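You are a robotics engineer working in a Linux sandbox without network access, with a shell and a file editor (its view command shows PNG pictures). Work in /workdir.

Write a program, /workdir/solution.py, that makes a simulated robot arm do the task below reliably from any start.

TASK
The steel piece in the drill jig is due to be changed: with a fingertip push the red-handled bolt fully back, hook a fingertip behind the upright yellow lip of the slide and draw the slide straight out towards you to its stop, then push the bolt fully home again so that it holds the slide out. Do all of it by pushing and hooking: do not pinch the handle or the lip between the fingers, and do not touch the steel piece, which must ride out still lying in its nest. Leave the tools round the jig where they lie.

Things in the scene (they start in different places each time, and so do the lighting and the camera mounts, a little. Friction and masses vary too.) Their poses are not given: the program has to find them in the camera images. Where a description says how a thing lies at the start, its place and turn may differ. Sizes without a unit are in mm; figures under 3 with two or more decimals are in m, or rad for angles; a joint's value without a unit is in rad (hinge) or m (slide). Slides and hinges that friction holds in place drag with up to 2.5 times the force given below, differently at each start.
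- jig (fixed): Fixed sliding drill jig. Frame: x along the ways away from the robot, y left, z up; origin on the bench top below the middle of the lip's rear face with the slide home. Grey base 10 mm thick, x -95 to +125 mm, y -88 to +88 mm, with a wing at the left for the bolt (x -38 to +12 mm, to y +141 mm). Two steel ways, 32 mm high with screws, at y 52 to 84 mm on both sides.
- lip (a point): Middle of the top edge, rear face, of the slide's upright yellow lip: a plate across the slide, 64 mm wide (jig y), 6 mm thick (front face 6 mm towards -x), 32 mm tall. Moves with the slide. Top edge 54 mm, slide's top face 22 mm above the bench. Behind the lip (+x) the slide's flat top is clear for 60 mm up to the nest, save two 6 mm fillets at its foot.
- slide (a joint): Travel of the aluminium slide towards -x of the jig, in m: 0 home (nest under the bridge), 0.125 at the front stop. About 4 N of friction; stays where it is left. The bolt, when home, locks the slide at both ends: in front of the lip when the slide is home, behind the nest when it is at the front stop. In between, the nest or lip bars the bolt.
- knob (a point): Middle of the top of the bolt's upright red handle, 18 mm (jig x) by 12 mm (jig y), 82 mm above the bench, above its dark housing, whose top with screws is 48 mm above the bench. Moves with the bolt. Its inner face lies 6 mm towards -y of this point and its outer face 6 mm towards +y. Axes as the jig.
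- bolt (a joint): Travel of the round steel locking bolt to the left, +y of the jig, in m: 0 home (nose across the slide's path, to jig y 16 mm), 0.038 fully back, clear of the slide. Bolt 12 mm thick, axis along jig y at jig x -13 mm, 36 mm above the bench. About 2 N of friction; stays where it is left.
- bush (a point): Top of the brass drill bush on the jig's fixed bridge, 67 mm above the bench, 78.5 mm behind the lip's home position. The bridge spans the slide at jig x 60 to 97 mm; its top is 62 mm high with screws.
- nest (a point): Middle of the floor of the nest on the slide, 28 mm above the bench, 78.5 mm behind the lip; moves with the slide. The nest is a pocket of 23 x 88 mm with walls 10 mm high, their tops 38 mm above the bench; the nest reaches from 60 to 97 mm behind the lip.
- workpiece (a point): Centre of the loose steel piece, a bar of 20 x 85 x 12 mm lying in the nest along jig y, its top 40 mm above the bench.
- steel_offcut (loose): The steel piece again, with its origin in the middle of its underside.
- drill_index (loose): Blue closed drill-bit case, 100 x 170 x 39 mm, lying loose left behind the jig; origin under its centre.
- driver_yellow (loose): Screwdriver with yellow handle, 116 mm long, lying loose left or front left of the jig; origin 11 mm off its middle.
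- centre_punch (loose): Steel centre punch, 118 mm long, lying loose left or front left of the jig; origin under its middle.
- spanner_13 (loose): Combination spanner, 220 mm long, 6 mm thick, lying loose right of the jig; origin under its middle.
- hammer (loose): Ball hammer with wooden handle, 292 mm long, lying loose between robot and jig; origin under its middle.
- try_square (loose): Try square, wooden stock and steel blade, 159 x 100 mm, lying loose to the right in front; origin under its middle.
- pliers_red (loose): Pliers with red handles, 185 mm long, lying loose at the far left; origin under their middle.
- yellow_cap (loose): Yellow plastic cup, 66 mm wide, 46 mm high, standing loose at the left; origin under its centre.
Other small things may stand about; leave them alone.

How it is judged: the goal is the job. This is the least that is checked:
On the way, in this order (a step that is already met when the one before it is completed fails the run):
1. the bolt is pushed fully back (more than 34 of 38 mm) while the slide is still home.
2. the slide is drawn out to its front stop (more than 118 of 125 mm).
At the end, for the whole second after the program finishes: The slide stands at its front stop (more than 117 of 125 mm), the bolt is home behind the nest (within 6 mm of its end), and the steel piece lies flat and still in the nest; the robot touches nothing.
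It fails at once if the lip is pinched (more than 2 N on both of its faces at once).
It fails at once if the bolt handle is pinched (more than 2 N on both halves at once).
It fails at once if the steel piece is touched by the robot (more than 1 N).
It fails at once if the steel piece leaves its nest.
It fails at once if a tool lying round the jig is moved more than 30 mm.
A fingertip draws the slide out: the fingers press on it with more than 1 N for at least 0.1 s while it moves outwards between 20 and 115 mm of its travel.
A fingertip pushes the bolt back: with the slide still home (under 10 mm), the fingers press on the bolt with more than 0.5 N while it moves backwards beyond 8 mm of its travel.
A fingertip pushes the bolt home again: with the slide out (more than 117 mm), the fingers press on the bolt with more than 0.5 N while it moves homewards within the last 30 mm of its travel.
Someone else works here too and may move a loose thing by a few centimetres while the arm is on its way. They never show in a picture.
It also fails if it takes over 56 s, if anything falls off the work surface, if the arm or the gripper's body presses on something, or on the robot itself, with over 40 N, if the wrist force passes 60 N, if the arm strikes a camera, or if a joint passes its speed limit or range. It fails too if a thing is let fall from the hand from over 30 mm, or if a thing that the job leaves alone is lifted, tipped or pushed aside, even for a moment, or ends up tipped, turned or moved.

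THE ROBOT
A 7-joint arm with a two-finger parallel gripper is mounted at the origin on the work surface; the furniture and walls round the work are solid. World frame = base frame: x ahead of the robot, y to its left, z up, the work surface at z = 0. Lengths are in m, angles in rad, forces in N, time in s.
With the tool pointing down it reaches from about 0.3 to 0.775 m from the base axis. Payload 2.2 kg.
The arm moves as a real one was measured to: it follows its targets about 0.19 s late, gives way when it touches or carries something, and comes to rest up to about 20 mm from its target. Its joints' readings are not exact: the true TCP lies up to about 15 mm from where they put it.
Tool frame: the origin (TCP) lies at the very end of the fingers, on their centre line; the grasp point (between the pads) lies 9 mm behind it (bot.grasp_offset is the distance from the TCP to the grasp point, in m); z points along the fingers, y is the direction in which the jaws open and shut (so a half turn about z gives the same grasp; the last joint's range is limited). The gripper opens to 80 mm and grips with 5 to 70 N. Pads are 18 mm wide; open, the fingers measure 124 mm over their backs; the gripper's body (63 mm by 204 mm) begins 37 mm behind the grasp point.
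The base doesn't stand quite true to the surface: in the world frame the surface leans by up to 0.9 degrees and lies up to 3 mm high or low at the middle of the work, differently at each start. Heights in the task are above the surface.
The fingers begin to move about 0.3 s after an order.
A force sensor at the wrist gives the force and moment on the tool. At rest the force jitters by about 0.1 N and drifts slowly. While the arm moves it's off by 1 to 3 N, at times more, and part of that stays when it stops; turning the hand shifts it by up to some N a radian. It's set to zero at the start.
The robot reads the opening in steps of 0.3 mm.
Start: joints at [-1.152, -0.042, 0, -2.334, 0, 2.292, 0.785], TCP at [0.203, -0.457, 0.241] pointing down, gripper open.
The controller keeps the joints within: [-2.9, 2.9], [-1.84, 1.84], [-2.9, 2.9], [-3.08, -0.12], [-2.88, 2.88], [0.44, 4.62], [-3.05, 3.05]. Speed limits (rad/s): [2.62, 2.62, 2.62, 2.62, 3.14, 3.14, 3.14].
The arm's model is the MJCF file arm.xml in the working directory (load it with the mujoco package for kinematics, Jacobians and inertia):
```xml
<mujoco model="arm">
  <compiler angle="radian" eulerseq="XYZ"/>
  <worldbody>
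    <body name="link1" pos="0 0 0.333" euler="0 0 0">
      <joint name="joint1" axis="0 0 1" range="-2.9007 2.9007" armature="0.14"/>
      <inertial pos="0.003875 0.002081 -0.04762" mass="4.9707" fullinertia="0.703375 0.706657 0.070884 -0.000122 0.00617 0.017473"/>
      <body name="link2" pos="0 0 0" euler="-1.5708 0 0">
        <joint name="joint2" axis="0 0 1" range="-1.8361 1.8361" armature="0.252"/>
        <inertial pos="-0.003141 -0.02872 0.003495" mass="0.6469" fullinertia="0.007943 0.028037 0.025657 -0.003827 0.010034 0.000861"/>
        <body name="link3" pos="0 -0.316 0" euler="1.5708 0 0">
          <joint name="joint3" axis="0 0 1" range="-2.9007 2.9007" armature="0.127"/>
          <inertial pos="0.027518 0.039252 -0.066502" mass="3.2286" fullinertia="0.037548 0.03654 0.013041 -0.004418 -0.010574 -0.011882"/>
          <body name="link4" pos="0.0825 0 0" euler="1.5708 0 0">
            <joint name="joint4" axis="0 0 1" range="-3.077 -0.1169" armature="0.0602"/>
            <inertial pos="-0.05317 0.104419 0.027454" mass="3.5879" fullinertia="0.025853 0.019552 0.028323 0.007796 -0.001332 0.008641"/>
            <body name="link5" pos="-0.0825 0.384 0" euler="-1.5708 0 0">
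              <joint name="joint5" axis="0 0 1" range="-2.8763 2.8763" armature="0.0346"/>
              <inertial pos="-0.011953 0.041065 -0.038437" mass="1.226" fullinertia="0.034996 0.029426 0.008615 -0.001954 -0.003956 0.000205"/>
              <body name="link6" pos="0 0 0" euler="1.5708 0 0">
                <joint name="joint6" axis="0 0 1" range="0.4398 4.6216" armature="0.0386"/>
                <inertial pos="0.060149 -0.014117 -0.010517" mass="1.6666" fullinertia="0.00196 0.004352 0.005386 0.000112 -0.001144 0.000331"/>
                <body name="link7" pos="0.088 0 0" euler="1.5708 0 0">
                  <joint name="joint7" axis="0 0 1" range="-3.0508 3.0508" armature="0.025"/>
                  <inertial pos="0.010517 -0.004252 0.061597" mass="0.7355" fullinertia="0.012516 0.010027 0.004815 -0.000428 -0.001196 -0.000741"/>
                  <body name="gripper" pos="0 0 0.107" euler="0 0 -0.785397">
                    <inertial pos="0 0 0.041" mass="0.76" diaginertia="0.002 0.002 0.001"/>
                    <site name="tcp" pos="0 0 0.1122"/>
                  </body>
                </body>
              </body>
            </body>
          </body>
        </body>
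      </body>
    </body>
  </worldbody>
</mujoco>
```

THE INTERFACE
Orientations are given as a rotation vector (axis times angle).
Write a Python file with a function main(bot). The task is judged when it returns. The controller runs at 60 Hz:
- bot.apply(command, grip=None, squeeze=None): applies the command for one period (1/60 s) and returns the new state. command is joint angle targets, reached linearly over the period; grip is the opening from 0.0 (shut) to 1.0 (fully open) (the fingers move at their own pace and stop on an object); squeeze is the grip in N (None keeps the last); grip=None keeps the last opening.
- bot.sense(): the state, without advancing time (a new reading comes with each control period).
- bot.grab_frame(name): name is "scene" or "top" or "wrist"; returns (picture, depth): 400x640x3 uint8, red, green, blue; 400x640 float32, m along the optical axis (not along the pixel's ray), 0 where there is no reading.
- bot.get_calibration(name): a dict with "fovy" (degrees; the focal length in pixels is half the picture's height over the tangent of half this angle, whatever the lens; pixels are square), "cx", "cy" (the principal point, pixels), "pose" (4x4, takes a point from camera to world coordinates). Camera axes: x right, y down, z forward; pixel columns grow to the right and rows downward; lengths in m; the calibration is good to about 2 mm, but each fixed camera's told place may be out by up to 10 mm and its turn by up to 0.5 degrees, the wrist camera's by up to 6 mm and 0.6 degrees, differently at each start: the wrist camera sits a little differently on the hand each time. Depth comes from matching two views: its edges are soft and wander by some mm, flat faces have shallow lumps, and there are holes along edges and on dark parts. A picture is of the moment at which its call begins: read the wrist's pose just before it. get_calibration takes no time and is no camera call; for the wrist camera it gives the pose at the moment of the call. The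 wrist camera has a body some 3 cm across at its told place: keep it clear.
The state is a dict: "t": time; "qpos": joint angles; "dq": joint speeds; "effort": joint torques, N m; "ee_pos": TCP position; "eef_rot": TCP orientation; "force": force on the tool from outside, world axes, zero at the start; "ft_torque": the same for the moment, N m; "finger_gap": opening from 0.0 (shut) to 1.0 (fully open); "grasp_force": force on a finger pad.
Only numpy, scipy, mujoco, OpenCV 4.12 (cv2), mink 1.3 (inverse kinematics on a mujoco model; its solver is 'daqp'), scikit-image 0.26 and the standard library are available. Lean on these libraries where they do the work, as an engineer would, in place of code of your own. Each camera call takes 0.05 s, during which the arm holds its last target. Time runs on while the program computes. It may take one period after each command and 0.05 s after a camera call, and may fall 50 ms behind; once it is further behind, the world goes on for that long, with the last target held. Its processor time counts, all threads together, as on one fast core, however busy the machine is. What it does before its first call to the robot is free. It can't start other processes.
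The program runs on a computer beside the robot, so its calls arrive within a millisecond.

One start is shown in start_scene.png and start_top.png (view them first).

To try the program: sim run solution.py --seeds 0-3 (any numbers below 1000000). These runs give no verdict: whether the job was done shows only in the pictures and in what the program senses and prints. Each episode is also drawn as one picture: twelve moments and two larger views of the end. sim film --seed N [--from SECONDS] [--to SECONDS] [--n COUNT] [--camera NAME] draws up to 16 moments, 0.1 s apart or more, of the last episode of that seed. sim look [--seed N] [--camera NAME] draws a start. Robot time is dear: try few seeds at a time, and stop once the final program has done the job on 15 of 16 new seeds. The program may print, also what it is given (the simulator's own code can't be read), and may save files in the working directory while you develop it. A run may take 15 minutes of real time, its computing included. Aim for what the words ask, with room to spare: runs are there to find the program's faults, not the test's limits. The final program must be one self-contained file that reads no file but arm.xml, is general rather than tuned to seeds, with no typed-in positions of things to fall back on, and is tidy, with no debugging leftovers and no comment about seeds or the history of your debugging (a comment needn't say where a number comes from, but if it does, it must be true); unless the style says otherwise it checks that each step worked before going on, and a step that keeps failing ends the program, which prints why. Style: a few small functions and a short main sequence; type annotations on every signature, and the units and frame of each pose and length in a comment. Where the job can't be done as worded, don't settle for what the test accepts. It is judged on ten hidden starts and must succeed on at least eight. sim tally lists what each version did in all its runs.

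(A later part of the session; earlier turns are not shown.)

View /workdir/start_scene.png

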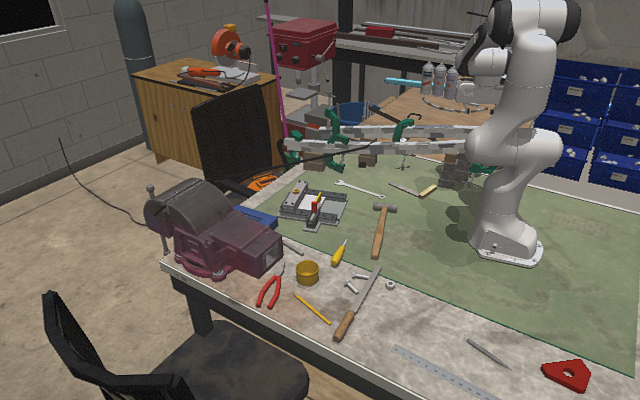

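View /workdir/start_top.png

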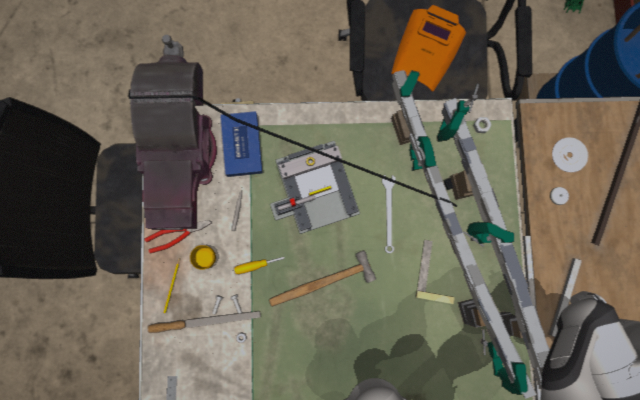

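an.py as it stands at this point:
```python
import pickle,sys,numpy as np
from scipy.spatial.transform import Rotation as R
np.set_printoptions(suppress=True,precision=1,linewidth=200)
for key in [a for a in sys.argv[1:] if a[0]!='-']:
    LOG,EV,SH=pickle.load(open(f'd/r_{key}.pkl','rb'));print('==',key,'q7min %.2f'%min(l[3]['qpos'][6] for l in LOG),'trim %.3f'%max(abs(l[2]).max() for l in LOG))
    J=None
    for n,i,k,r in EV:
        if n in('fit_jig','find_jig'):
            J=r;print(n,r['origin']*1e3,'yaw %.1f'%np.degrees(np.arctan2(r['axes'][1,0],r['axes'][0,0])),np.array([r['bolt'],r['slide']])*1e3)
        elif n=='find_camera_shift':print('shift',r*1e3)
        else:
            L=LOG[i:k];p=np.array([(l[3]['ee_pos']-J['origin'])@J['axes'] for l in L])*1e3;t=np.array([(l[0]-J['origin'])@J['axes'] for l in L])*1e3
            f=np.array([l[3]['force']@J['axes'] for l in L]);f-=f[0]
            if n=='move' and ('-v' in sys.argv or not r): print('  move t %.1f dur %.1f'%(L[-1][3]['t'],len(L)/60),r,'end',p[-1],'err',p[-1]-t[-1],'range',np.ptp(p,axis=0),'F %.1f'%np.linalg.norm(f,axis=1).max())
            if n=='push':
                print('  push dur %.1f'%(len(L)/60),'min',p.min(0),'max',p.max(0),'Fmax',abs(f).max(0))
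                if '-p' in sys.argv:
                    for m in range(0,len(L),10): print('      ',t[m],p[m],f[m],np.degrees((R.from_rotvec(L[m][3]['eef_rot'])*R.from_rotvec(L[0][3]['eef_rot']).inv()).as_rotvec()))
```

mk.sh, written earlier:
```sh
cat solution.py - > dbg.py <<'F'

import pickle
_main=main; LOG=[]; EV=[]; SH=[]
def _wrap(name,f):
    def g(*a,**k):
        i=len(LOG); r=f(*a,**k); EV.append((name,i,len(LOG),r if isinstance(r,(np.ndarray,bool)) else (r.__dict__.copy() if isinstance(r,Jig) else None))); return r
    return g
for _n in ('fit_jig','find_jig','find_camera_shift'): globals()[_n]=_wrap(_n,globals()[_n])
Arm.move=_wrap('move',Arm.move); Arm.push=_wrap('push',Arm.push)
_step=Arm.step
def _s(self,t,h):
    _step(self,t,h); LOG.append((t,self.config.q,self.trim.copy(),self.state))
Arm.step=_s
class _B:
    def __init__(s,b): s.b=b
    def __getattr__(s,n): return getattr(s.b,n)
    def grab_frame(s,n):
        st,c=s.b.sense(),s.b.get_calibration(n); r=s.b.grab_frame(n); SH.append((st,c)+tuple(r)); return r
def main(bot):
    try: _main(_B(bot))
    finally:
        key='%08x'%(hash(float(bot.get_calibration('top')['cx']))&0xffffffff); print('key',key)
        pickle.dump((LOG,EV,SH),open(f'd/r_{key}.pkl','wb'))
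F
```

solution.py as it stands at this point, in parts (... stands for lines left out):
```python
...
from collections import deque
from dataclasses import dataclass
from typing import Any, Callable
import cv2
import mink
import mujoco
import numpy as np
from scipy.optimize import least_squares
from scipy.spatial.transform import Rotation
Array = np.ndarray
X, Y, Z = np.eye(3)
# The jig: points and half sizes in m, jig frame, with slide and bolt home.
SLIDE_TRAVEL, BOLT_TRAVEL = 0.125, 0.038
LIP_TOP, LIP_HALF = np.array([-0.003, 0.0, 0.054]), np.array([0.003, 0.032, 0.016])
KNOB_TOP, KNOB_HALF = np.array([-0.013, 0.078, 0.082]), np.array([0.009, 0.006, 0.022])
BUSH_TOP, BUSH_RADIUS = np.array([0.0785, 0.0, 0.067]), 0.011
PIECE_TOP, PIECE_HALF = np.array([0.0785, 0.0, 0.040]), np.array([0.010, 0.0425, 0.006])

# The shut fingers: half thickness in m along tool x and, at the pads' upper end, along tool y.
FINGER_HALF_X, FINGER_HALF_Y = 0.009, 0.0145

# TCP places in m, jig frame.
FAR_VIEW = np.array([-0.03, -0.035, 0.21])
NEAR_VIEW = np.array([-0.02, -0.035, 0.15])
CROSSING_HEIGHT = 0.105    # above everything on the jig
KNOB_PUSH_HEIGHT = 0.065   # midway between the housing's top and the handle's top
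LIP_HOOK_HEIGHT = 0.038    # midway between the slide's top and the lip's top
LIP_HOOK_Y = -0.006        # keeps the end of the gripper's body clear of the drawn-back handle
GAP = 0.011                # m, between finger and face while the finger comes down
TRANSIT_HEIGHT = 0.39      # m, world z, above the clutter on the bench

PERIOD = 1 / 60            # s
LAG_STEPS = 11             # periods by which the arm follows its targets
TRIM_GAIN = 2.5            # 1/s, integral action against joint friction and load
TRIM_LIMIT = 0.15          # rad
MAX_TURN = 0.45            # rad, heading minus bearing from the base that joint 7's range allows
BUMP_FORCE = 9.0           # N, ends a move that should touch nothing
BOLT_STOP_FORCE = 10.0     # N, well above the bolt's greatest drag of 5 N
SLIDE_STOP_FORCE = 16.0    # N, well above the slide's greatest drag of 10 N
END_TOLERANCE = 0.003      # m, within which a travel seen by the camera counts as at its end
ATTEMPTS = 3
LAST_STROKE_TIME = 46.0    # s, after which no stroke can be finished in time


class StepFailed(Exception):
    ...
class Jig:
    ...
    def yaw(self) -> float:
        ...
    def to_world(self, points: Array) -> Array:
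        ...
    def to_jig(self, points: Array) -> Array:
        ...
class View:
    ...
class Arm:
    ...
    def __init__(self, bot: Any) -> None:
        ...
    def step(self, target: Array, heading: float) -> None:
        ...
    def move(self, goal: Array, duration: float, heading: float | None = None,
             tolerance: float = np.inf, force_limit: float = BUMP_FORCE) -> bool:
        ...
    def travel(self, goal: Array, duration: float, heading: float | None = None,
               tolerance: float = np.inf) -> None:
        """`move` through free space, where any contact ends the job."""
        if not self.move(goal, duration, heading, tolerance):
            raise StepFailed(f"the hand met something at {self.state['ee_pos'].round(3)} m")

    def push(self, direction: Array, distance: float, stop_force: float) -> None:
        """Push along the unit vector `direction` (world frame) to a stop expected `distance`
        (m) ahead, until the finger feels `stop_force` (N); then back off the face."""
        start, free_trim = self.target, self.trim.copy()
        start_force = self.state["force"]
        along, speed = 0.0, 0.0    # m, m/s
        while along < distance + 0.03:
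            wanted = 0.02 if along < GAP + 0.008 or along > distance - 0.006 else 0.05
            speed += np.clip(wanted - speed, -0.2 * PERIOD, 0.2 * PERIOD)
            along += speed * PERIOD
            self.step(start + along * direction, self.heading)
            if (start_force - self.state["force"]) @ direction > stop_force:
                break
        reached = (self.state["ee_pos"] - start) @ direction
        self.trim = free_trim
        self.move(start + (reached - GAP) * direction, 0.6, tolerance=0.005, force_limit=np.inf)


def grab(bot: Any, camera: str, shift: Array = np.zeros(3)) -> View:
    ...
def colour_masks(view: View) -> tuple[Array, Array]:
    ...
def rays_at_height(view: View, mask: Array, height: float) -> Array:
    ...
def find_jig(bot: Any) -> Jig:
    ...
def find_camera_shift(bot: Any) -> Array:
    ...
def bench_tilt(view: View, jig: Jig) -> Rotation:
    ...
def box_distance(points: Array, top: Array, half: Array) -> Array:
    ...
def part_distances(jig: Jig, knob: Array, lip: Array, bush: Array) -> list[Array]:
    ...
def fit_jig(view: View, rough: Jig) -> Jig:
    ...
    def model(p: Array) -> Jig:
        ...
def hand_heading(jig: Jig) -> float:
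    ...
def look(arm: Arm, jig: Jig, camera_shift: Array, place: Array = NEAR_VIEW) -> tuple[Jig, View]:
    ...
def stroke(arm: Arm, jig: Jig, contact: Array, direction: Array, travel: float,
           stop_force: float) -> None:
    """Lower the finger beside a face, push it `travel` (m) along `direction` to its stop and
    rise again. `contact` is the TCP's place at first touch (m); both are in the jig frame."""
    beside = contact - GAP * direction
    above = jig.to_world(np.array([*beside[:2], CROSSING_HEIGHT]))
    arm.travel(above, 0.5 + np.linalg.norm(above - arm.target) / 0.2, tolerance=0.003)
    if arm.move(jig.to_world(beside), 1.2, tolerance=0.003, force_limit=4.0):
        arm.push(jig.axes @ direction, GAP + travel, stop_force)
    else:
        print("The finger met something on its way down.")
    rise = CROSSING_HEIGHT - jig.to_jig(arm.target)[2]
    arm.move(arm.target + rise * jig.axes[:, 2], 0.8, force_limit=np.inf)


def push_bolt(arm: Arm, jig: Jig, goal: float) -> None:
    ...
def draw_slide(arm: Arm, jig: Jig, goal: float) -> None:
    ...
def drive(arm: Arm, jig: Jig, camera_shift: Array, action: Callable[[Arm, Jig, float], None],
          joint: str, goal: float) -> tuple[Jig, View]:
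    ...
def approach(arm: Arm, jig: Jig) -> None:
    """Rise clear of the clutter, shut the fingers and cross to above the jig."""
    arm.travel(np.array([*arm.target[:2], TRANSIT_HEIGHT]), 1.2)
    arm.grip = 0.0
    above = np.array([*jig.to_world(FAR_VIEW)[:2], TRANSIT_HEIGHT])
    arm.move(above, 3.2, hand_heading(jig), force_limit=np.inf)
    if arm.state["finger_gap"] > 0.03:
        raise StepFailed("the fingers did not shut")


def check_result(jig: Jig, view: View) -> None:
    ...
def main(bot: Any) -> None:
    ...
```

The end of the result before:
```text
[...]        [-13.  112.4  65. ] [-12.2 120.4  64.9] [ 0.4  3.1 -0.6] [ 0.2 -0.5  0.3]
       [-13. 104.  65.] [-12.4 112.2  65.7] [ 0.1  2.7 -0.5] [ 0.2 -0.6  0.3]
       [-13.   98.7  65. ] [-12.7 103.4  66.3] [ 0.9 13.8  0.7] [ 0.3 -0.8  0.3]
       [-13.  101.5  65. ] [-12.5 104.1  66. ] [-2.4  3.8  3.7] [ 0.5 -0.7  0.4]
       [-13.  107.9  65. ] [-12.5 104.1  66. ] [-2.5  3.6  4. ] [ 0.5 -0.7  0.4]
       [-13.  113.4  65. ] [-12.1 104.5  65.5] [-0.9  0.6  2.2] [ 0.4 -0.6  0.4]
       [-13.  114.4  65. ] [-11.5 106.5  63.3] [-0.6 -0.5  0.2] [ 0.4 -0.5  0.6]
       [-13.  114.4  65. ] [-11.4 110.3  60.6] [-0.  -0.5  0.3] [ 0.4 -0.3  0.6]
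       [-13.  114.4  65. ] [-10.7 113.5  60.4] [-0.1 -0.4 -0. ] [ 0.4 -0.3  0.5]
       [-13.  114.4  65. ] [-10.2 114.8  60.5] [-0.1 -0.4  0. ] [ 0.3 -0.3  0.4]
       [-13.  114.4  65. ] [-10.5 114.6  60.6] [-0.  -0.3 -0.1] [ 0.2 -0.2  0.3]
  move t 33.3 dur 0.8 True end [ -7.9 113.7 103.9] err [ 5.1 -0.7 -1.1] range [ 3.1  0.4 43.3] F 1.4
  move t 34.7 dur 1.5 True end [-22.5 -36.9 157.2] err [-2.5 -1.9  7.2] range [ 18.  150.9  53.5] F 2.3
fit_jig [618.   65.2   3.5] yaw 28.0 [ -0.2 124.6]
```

```bash
cd /workdir; python - <<'E'
s=open('solution.py').read()
def rep(a,b):
    global s
    assert s.count(a)==1,a
    s=s.replace(a,b)
rep("along tool x and, at the pads' upper end, along tool y.\nFINGER_HALF_X, FINGER_HALF_Y = 0.009, 0.0145","along tool x and, level with the handle's top, along tool y.\nFINGER_HALF_X, FINGER_HALF_Y = 0.009, 0.018")
rep("GAP = 0.011 ","GAP = 0.014 ")
rep("along > distance - 0.006","along > distance - 0.012")
rep("force_limit=4.0","force_limit=LOWERING_FORCE")
rep("BOLT_STOP_FORCE = 10.0 ","LOWERING_FORCE = 5.0       # N, ends the lowering of the finger beside a face\nSWING_FORCE = 25.0         # N, ends the swing to the jig, in which turning shifts the reading\nBOLT_STOP_FORCE = 10.0 ")
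rep("""               tolerance: float = np.inf) -> None:
        \"\"\"`move` through free space, where any contact ends the job.\"\"\"
        if not self.move(goal, duration, heading, tolerance):""","""               tolerance: float = np.inf, force_limit: float = BUMP_FORCE) -> None:
        \"\"\"`move` through free space, where any contact ends the job.\"\"\"
        if not self.move(goal, duration, heading, tolerance, force_limit):""")
rep("arm.move(above, 3.2, hand_heading(jig), force_limit=np.inf)","arm.travel(above, 3.2, hand_heading(jig), force_limit=SWING_FORCE)")
open('solution.py','w').write(s)
E
sh mk.sh; sim run dbg.py --seeds 6,13,26,27 | tee o.txt; python an.py $(awk '/key/{print $2}' o.txt)
```

View /workdir/pics/film_4_1.png

```text
seed 6: ran (41.5 s, 0.07 s of it while the program computed)
  peaks (forces smoothed over 0.04 s; joint_speed as a share of its limit): {'wrist_N': 18.64, 'joint_speed': 0.39}
  printed:
    18.6 s: bolt at 37.6 mm, slide at -1.5 mm
    29.5 s: bolt at 38.0 mm, slide at 124.6 mm
    40.1 s: bolt at -0.9 mm, slide at 124.6 mm
    Done: the slide is out and bolted, with the piece in its nest.
    key 3b1c0132
seed 13: ran (38.94 s, 0.06 s of it while the program computed)
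  peaks (forces smoothed over 0.04 s; joint_speed as a share of its limit): {'wrist_N': 17.54, 'joint_speed': 0.51}
  printed:
    15.9 s: bolt at 36.3 mm, slide at -1.4 mm
    28.3 s: bolt at 36.3 mm, slide at 123.5 mm
    37.5 s: bolt at -1.3 mm, slide at 123.7 mm
    Done: the slide is out and bolted, with the piece in its nest.
    key 3b1c0132
seed 26: ran (37.55 s, 0.05 s of it while the program computed)
  peaks (forces smoothed over 0.04 s; joint_speed as a share of its limit): {'wrist_N': 17.88, 'joint_speed': 0.52}
  printed:
    15.0 s: bolt at 37.1 mm, slide at -1.7 mm
    27.2 s: bolt at 38.9 mm, slide at 125.7 mm
    36.1 s: bolt at -0.0 mm, slide at 125.5 mm
    Stopped: the steel piece is not seen lying flat in its nest.
    key 3b1c0132
seed 27: ran (40.0 s, 0.05 s of it while the program computed)
  peaks (forces smoothed over 0.04 s; joint_speed as a share of its limit): {'wrist_N': 17.02, 'joint_speed': 0.41}
  printed:
    16.3 s: bolt at 37.6 mm, slide at -0.7 mm
    28.6 s: bolt at 37.1 mm, slide at 123.5 mm
    38.6 s: bolt at -0.5 mm, slide at 124.1 mm
    Stopped: the steel piece is not seen lying flat in its nest.
    key 3b1c0132
seed 6 drawn, picture: /workdir/pics/film_8_6.png
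seed 13 drawn, picture: /workdir/pics/film_8_13.png
seed 26 drawn, picture: /workdir/pics/film_8_26.png
seed 27 drawn, picture: /workdir/pics/film_8_27.png
4 run
== 3b1c0132 q7min -1.85 trim 0.097
find_jig [645.3  86.3   0. ] yaw -24.0 [0. 0.]
shift [ 0.5 -1.8  8.3]
fit_jig [656.3  81.    7.4] yaw -25.3 [3.3 4.2]
fit_jig [655.5  84.7   6.6] yaw -25.4 [ 0.7 -1.7]
  push dur 4.0 min [-14.5  40.1  59.5] max [-6.6 93.  65.9] Fmax [ 7.5 11.9  6.6]
fit_jig [655.5  84.1   6.7] yaw -25.2 [37.6 -1.5]
  push dur 5.5 min [-118.1   -7.8   31.4] max [27.2 -0.6 39.8] Fmax [17.8  6.4  8.9]
fit_jig [655.7  83.6   6.6] yaw -25.2 [ 38.  124.6]
  push dur 3.5 min [-14.2 101.3  59.2] max [ -8.  154.5  65.5] Fmax [ 5.2 11.3  4.3]
fit_jig [656.2  84.2   6.8] yaw -25.3 [ -0.9 124.6]
== 3b1c0132 q7min -1.85 trim 0.097
find_jig [645.3  86.3   0. ] yaw -24.0 [0. 0.]
shift [ 0.5 -1.8  8.3]
fit_jig [656.3  81.    7.4] yaw -25.3 [3.3 4.2]
fit_jig [655.5  84.7   6.6] yaw -25.4 [ 0.7 -1.7]
  push dur 4.0 min [-14.5  40.1  59.5] max [-6.6 93.  65.9] Fmax [ 7.5 11.9  6.6]
fit_jig [655.5  84.1   6.7] yaw -25.2 [37.6 -1.5]
  push dur 5.5 min [-118.1   -7.8   31.4] max [27.2 -0.6 39.8] Fmax [17.8  6.4  8.9]
fit_jig [655.7  83.6   6.6] yaw -25.2 [ 38.  124.6]
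  push dur 3.5 min [-14.2 101.3  59.2] max [ -8.  154.5  65.5] Fmax [ 5.2 11.3  4.3]
fit_jig [656.2  84.2   6.8] yaw -25.3 [ -0.9 124.6]
== 3b1c0132 q7min -1.85 trim 0.097
find_jig [645.3  86.3   0. ] yaw -24.0 [0. 0.]
shift [ 0.5 -1.8  8.3]
fit_jig [656.3  81.    7.4] yaw -25.3 [3.3 4.2]
fit_jig [655.5  84.7   6.6] yaw -25.4 [ 0.7 -1.7]
  push dur 4.0 min [-14.5  40.1  59.5] max [-6.6 93.  65.9] Fmax [ 7.5 11.9  6.6]
fit_jig [655.5  84.1   6.7] yaw -25.2 [37.6 -1.5]
  push dur 5.5 min [-118.1   -7.8   31.4] max [27.2 -0.6 39.8] Fmax [17.8  6.4  8.9]
fit_jig [655.7  83.6   6.6] yaw -25.2 [ 38.  124.6]
  push dur 3.5 min [-14.2 101.3  59.2] max [ -8.  154.5  65.5] Fmax [ 5.2 11.3  4.3]
fit_jig [656.2  84.2   6.8] yaw -25.3 [ -0.9 124.6]
== 3b1c0132 q7min -1.85 trim 0.097
find_jig [645.3  86.3   0. ] yaw -24.0 [0. 0.]
shift [ 0.5 -1.8  8.3]
fit_jig [656.3  81.    7.4] yaw -25.3 [3.3 4.2]
fit_jig [655.5  84.7   6.6] yaw -25.4 [ 0.7 -1.7]
  push dur 4.0 min [-14.5  40.1  59.5] max [-6.6 93.  65.9] Fmax [ 7.5 11.9  6.6]
fit_jig [655.5  84.1   6.7] yaw -25.2 [37.6 -1.5]
  push dur 5.5 min [-118.1   -7.8   31.4] max [27.2 -0.6 39.8] Fmax [17.8  6.4  8.9]
fit_jig [655.7  83.6   6.6] yaw -25.2 [ 38.  124.6]
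  push dur 3.5 min [-14.2 101.3  59.2] max [ -8.  154.5  65.5] Fmax [ 5.2 11.3  4.3]
fit_jig [656.2  84.2   6.8] yaw -25.3 [ -0.9 124.6]
```

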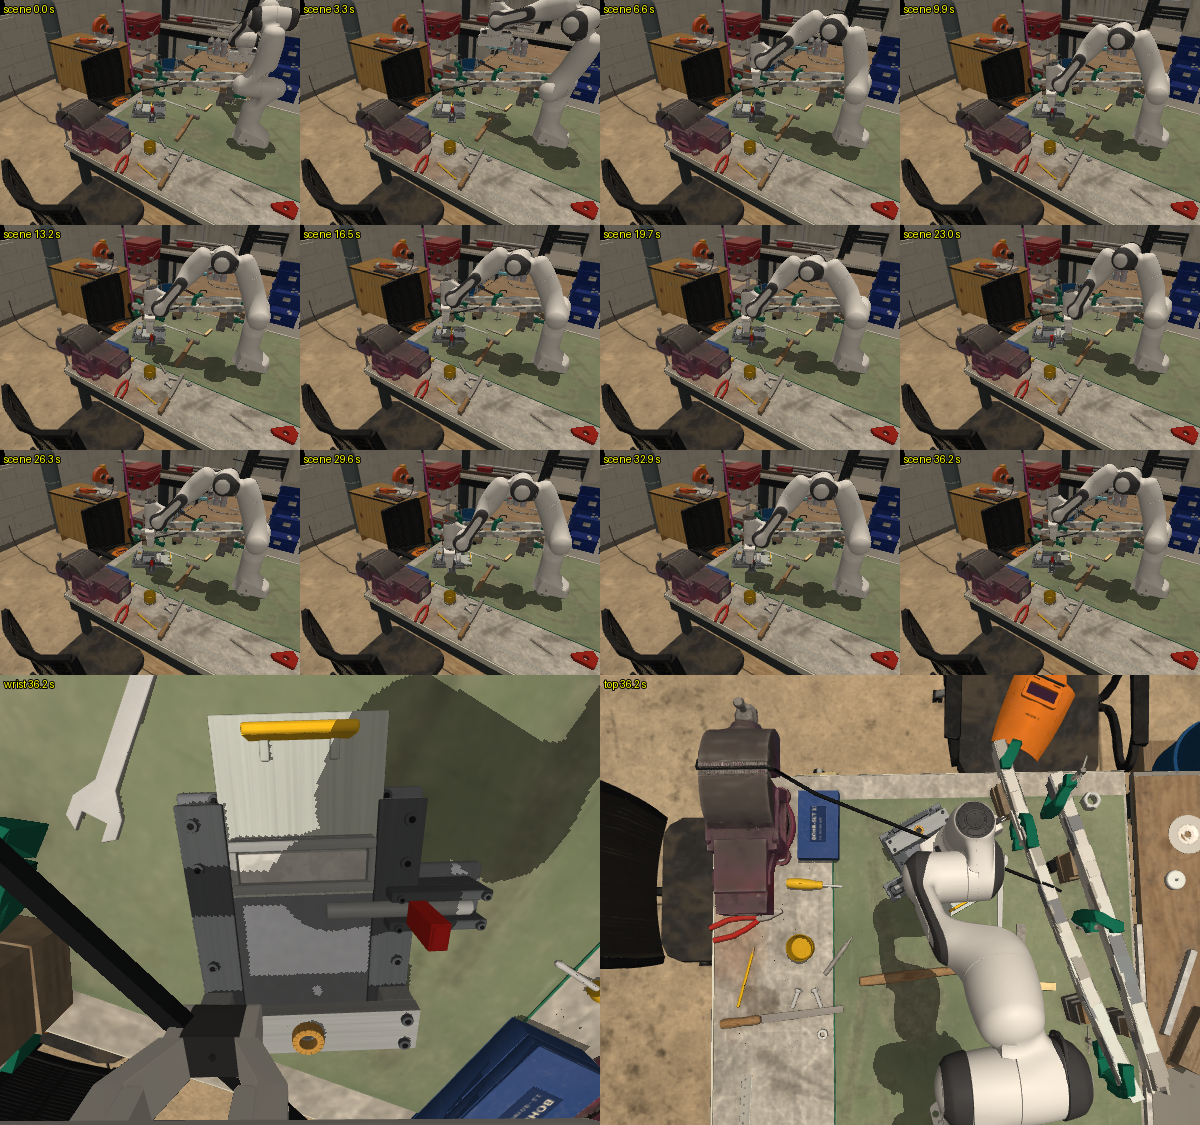

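View /workdir/pics/film_8_26.png

```bash
cd /workdir; sed -i "s/\['cx'\]/['pose'][0][3]/" mk.sh; python an.py -v -p 3b1c0132; python -c "
import pickle,cv2,numpy as np
l,e,sh=pickle.load(open('d/r_3b1c0132.pkl','rb'));ims=[s[2][...,::-1] for s in sh][1:7]
cv2.imwrite('m.png',np.vstack([np.hstack(ims[i:i+2]) for i in (0,2,4)]))"
```

View /workdir/m.png

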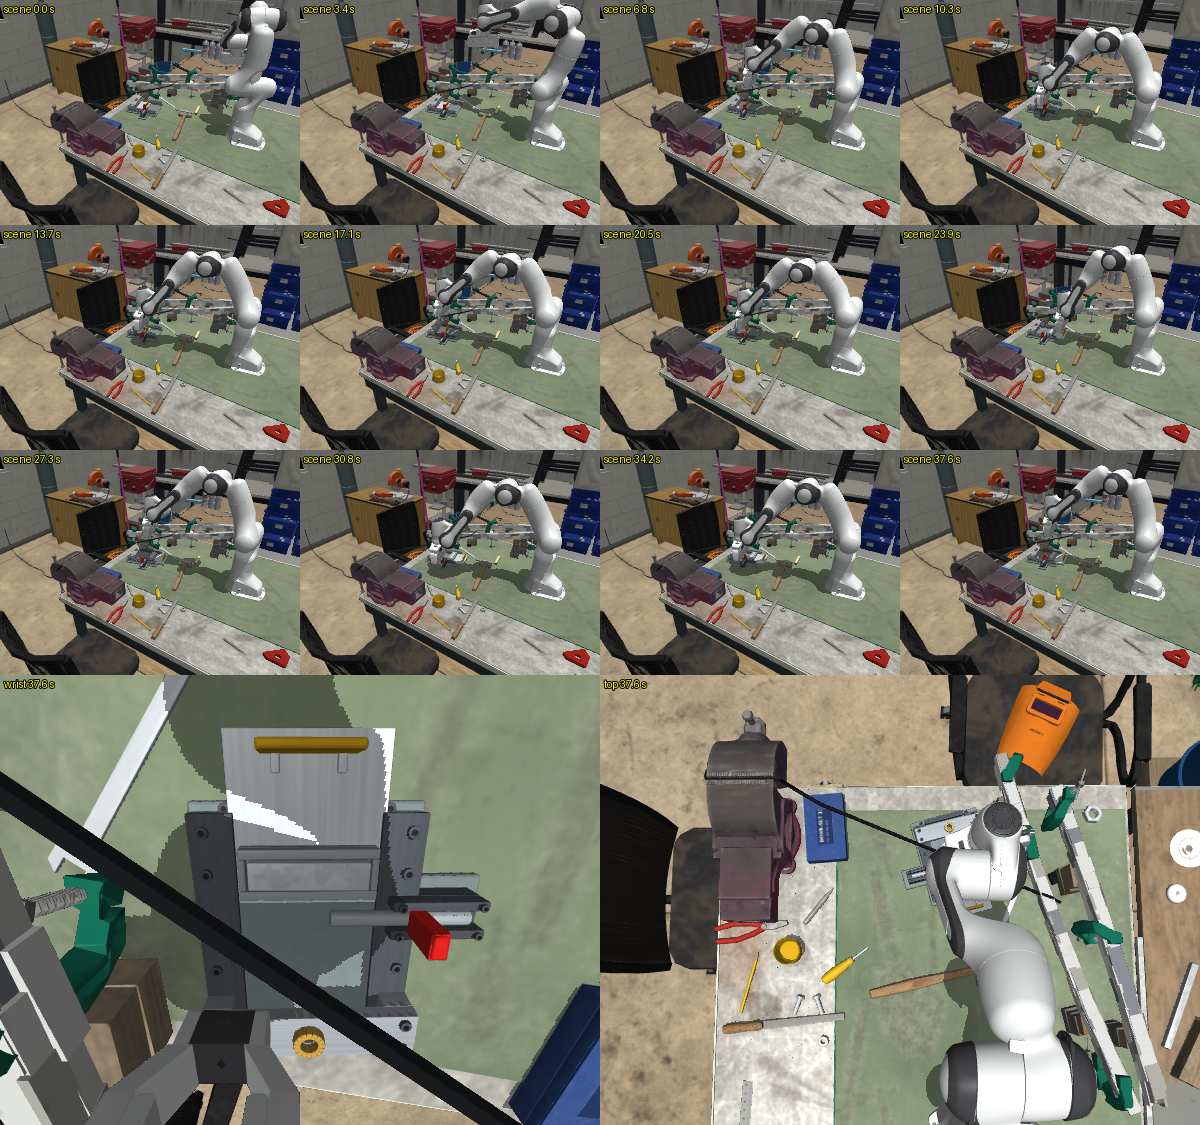

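```text
== 3b1c0132 q7min -1.85 trim 0.097
find_jig [645.3  86.3   0. ] yaw -24.0 [0. 0.]
  move t 1.2 dur 1.2 True end [-187.8 -671.4  393.8] err [-4.7  4.2  3.8] range [  7.6   6.9 156. ] F 1.9
  move t 4.5 dur 3.2 True end [-28.1 -33.4 389.1] err [ 1.9  1.6 -0.9] range [159.7 638.4  16.3] F 5.2
shift [ 0.5 -1.8  8.3]
  move t 5.9 dur 1.4 True end [-32.6 -37.5 211.5] err [-2.6 -2.5  1.5] range [  7.3   7.2 178.2] F 1.6
  move t 6.8 dur 0.8 True end [-28.4 -43.1 231.2] err [6.6 3.9 1.2] range [ 4.8  6.3 26.1] F 1.2
fit_jig [656.3  81.    7.4] yaw -25.3 [3.3 4.2]
  move t 8.8 dur 2.0 True end [-13.  -31.2 149.6] err [ 7.   3.8 -0.4] range [32.2 18.9 88. ] F 1.8
fit_jig [655.5  84.7   6.6] yaw -25.4 [ 0.7 -1.7]
  move t 11.1 dur 2.2 True end [-10.4  41.9 105.5] err [2.6 1.2 0.5] range [21.7 83.  55.9] F 1.8
  move t 12.6 dur 1.5 True end [-14.8  39.9  62.9] err [-1.8 -0.8 -2.1] range [ 7.8  5.1 44.4] F 0.8
  move t 16.6 dur 1.4 True end [-9.1 80.3 62.3] err [ 3.9  1.3 -2.7] range [ 7.2 12.8  5.3] F 11.8
  push dur 4.0 min [-14.5  40.1  59.5] max [-6.6 93.  65.9] Fmax [ 7.5 11.9  6.6]
       [-13.   40.7  65. ] [-14.5  40.1  63.1] [0. 0. 0.] [0. 0. 0.]
       [-13.   43.5  65. ] [-12.4  41.5  65.3] [-1.  -0.  -0.2] [ 0.1 -0.3  0.1]
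       [-13.   46.8  65. ] [-11.1  43.2  65.9] [-0.5 -0.1 -0.3] [ 0.1 -0.5  0.1]
       [-13.   50.2  65. ] [-10.8  46.5  65.2] [-0.2  0.5 -0.2] [ 0.1 -0.6  0.3]
       [-13.   53.5  65. ] [-11.2  50.7  64.2] [-0.3 -0.2 -0.5] [ 0.1 -0.7  0.6]
       [-13.   56.8  65. ] [-12.   54.1  63.8] [-0.7 -0.  -0.3] [ 0.1 -0.4  0.9]
       [-13.   60.2  65. ] [-12.3  56.5  64.2] [ 0.6 -2.3  0.1] [-0.  -0.   1.1]
       [-13.   63.7  65. ] [-12.3  56.5  64.3] [-1.  -3.4  0.5] [-0.1  0.4  1.1]
       [-13.   70.8  65. ] [-12.5  57.5  64.4] [-1.1 -4.2 -0.7] [-0.2  0.7  0.8]
       [-13.   79.2  65. ] [-12.8  64.3  64.5] [-0.7 -4.2 -0.3] [-0.1  0.6  0.4]
       [-13.  85.  65.] [-13.2  75.5  64.5] [-0.1 -3.8 -0.5] [-0.1  0.4  0.2]
       [-13.   88.3  65. ] [-13.4  85.3  64.6] [-0.2 -3.3 -0.4] [-0.   0.2  0.2]
       [-13.   91.7  65. ] [-13.5  90.7  64.7] [-0.8 -3.3 -0.3] [-0.   0.2  0.2]
       [-13.  95.  65.] [-13.6  92.8  64.7] [-1.5 -5.7  1.1] [-0.1  0.4  0.2]
       [-13.   98.3  65. ] [-13.7  92.8  64.7] [-1.7 -6.6  0.3] [-0.2  0.6  0.2]
       [-13.  101.7  65. ] [-13.7  92.9  64.8] [-2.4 -8.5  1.1] [-0.2  0.9  0.1]
       [-13.  102.9  65. ] [-13.8  93.   64.8] [ -3.2 -11.9   1.8] [-0.3  1.1  0.1]
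       [-13.   95.5  65. ] [-13.6  92.7  64.7] [-5.1 -9.2  3.3] [-0.3  1.1  0.1]
       [-13.   85.1  65. ] [-13.5  92.6  64.7] [-5.4 -7.4  3.6] [-0.3  1.1  0.2]
       [-13.   79.1  65. ] [-13.2  92.5  64.4] [-6.2 -5.2  5. ] [-0.2  0.8  0.4]
       [-13.   78.9  65. ] [-11.2  92.3  63.6] [-3.5 -1.7  2.8] [ 0.  -0.3  0.4]
       [-13.   78.9  65. ] [-7.8 90.1 61.9] [-0.9  0.2  0.4] [ 0.2 -1.1  0.2]
       [-13.   78.9  65. ] [-6.6 85.1 59.7] [-0.4 -0.3 -0.4] [ 0.2 -0.9  0. ]
       [-13.   78.9  65. ] [-7.3 81.8 60. ] [-0.2  0.4 -0.5] [ 0.1 -0.7  0. ]
       [-13.   78.9  65. ] [-9.1 80.3 62.3] [-0.2  0.2 -0.3] [ 0.1 -0.6  0.1]
  move t 17.4 dur 0.8 True end [-12.3  79.1 102.8] err [ 0.7  0.2 -2.2] range [ 3.1  1.3 40.2] F 1.5
  move t 18.6 dur 1.1 True end [-22.8 -36.1 151.1] err [-2.8 -1.1  1.1] range [ 10.4 115.2  47.1] F 1.6
fit_jig [655.5  84.1   6.7] yaw -25.2 [37.6 -1.5]
  move t 20.6 dur 2.0 True end [ 26.1  -4.  105.5] err [1.7 2.  0.5] range [62.4 42.7 64.7] F 2.0
  move t 22.1 dur 1.5 True end [25.6 -5.4 35.4] err [ 1.1  0.6 -2.6] range [ 8.3  6.4 72. ] F 1.3
  move t 27.6 dur 0.9 True end [-105.7   -1.9   36.1] err [-1.7  4.1 -1.9] range [12.3  6.9  3.8] F 19.0
  push dur 5.5 min [-118.1   -7.8   31.4] max [27.2 -0.6 39.8] Fmax [17.8  6.4  8.9]
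       [24.4 -6.  38. ] [25.8 -5.2 35.7] [0. 0. 0.] [0. 0. 0.]
       [21.6 -6.  38. ] [27.2 -4.3 37. ] [-0.2  0.1  0.2] [ 0.  -0.2  0. ]
       [18.3 -6.  38. ] [26.7 -3.5 37. ] [ 0.  -0.1 -0.2] [ 0.  -0.2  0.1]
       [15. -6. 38.] [25.4 -2.  36.7] [-0.1  0.2 -0.2] [ 0.  -0.2  0.2]
       [11.6 -6.  38. ] [21.5 -1.8 34.1] [ 0.3  0.6 -0.2] [-0.   0.2  0.1]
       [ 8.3 -6.  38. ] [15.9 -3.  31.5] [0.2 0.7 0.1] [-0.1  0.8 -0. ]
       [ 5. -6. 38.] [10.5 -4.4 32.9] [-0.  -0.3 -0.3] [-0.1  1.  -0.1]
       [ 1.5 -6.  38. ] [ 7.7 -5.3 35.6] [ 4.6  1.7 -4.3] [-0.1  0.4 -0.1]
       [-5.7 -6.  38. ] [ 7.7 -5.1 35.9] [ 7.1  2.3 -4.1] [-0.  -0.4 -0.1]
       [-14.  -6.  38.] [ 5.5 -5.1 36.1] [ 9.4  2.4 -4.4] [ 0.  -0.9 -0.2]
       [-22.4  -6.   38. ] [-4.1 -5.2 36.1] [ 8.7  2.4 -4.9] [-0.  -0.6 -0.2]
       [-30.7  -6.   38. ] [-17.3  -5.4  36.2] [ 9.2  3.3 -5.7] [-0.1 -0.1 -0.2]
       [-39.  -6.  38.] [-30.2  -5.6  36.3] [ 8.8  2.9 -5.5] [-0.1  0.2 -0.2]
       [-47.4  -6.   38. ] [-41.1  -5.7  36.5] [ 8.7  3.6 -6. ] [-0.1  0.4 -0.1]
       [-55.7  -6.   38. ] [-50.1  -5.9  36.6] [ 8.7  4.2 -6.5] [-0.1  0.4 -0.1]
       [-64.  -6.  38.] [-58.   -5.9  36.8] [ 8.3  5.2 -6.9] [-0.1  0.4 -0.1]
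       [-72.4  -6.   38. ] [-65.6  -6.   36.9] [ 8.4  5.  -6.9] [-0.1  0.4 -0.1]
       [-80.7  -6.   38. ] [-73.3  -6.1  37.1] [ 9.1  5.1 -7.1] [-0.1  0.4 -0.2]
       [-89.  -6.  38.] [-81.4  -6.1  37.2] [ 8.8  6.3 -7.1] [-0.1  0.4 -0.2]
       [-97.4  -6.   38. ] [-89.7  -6.2  37.4] [ 8.8  5.5 -6.6] [-0.1  0.4 -0.2]
       [-105.5   -6.    38. ] [-98.1  -6.2  37.5] [ 8.9  5.8 -7.1] [-0.1  0.4 -0.2]
       [-110.   -6.   38.] [-106.4   -6.4   37.8] [ 8.6  5.5 -6.8] [-0.1  0.4 -0.2]
       [-113.4   -6.    38. ] [-112.1   -7.2   38.7] [ 8.9  5.7 -6.6] [-0.1  0.5 -0.2]
       [-116.7   -6.    38. ] [-115.2   -7.8   39.5] [ 8.4  5.5 -6.6] [-0.1  0.4 -0.2]
       [-120.   -6.   38.] [-117.6   -7.8   39.5] [ 8.6  5.1 -6. ] [-0.1  0.4 -0.2]
       [-123.4   -6.    38. ] [-117.8   -7.7   39.6] [11.4  4.6 -6.9] [ 0.   0.1 -0.2]
       [-126.7   -6.    38. ] [-117.9   -7.6   39.6] [13.   4.5 -6.6] [ 0.1 -0.1 -0.2]
       [-130.   -6.   38.] [-118.    -7.5   39.6] [16.   4.  -6.6] [ 0.1 -0.3 -0.3]
       [-126.5   -6.    38. ] [-117.5   -7.2   39.6] [ 3.6 -2.3  2. ] [ 0.1 -0.6 -0.3]
       [-116.   -6.   38.] [-117.4   -7.1   39.6] [ 2.4 -1.8  0.8] [ 0.  -0.7 -0.2]
       [-106.4   -6.    38. ] [-116.8   -5.2   38.4] [0.1 0.3 0.3] [-0.  -0.6 -0.1]
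       [-104.   -6.   38.] [-113.2   -2.3   36.8] [ 0.  -0.2  0.5] [-0.1 -0.2 -0.1]
       [-104.   -6.   38.] [-108.8   -0.6   36.1] [-0.   0.4 -0.3] [-0.2  0.1 -0.2]
  move t 28.4 dur 0.8 True end [-96.8  -0.6  98.4] err [ 7.2  5.4 -6.6] range [ 8.6  4.5 62.3] F 1.6
  move t 29.5 dur 1.1 True end [-20.5 -39.6 156.2] err [-0.5 -4.6  6.2] range [80.6 39.3 55.5] F 3.0
fit_jig [655.7  83.6   6.6] yaw -25.2 [ 38.  124.6]
  move t 32.2 dur 2.7 True end [-11.  155.9 104.9] err [ 2.   2.  -0.1] range [ 16.9 198.5  56.7] F 2.3
  move t 33.8 dur 1.5 True end [-14.4 152.7  63.1] err [-1.4 -1.2 -1.9] range [ 6.4  7.3 44.6] F 1.0
  move t 37.2 dur 0.9 True end [-10.1 111.6  64. ] err [ 2.9 -3.8 -1. ] range [ 3.8 10.3  1.4] F 12.8
  push dur 3.5 min [-14.2 101.3  59.2] max [ -8.  154.5  65.5] Fmax [ 5.2 11.3  4.3]
       [-13.  153.9  65. ] [-14.2 153.   63.3] [0. 0. 0.] [0. 0. 0.]
       [-13.  151.1  65. ] [-12.4 154.5  65.3] [ 0.1 -0.4  0.4] [ 0.1 -0.3 -0. ]
       [-13.  147.8  65. ] [-11.4 153.6  65.4] [ 0.  -0.4  0.2] [ 0.1 -0.3 -0.1]
       [-13.  144.5  65. ] [ -9.6 151.6  65.2] [ 0.3 -0.3 -0.3] [ 0.1 -0.3 -0.3]
       [-13.  141.1  65. ] [ -8.1 149.1  64.6] [0.2 0.1 0.2] [ 0.1 -0.2 -0.5]
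       [-13.  137.8  65. ] [ -8.4 145.4  61.5] [ 0.2 -0.3 -0.1] [-0.   0.2 -0.4]
       [-13.  134.5  65. ] [ -9.1 142.7  59.6] [ 0.7  1.4 -0.3] [-0.   0.3 -0.2]
       [-13. 131.  65.] [ -9.9 141.8  60.9] [ 1.5  3.8 -0.9] [ 0.1 -0.1  0.1]
       [-13.  123.8  65. ] [-11.1 137.7  62.4] [ 1.9  4.2 -0.5] [ 0.2 -0.3  0.3]
       [-13.  115.5  65. ] [-12.  128.7  63.6] [ 1.6  3.6 -1.1] [ 0.1 -0.1  0.3]
       [-13.  109.1  65. ] [-12.3 117.2  64.3] [ 2.4  3.9 -1.7] [0.1 0.1 0.3]
       [-13.  105.8  65. ] [-12.3 107.3  64.3] [ 3.2  3.8 -2. ] [0.  0.2 0.2]
       [-13.  102.5  65. ] [-12.8 102.1  64.7] [ 3.   3.4 -1.4] [0.  0.2 0.2]
       [-13.   99.1  65. ] [-13.3 101.5  65.2] [ 4.1  5.5 -2.8] [ 0.1 -0.   0.2]
       [-13.   95.8  65. ] [-13.3 101.5  65.2] [ 4.3  6.7 -2.3] [ 0.2 -0.2  0.3]
       [-13.   92.5  65. ] [-13.3 101.4  65.3] [ 5.   8.8 -3.3] [ 0.2 -0.4  0.3]
       [-13.   92.8  65. ] [-13.  101.7  65.4] [ 1.2  4.3 -1.7] [ 0.3 -0.7  0.4]
       [-13.  101.1  65. ] [-12.9 101.8  65.4] [-0.3  3.5 -0.6] [ 0.4 -0.7  0.4]
       [-13. 111.  65.] [-12.5 102.3  65.2] [ 0.  -0.3  0.1] [ 0.4 -0.7  0.4]
       [-13.  115.3  65. ] [-10.6 104.   64.9] [-0.5 -0.4 -0. ] [ 0.3 -0.4  0.4]
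       [-13.  115.3  65. ] [ -9.4 108.2  64.5] [-0.1 -0.7  0.2] [ 0.3 -0.1  0.4]
  move t 38.0 dur 0.8 True end [ -8.8 120.5  98. ] err [ 4.2  5.2 -7. ] range [ 3.9  8.5 34.2] F 1.0
  move t 40.1 dur 2.1 True end [-26.9 -37.5 152.7] err [-6.9 -2.5  2.7] range [ 23.3 163.4  55. ] F 2.5
fit_jig [656.2  84.2   6.8] yaw -25.3 [ -0.9 124.6]
```

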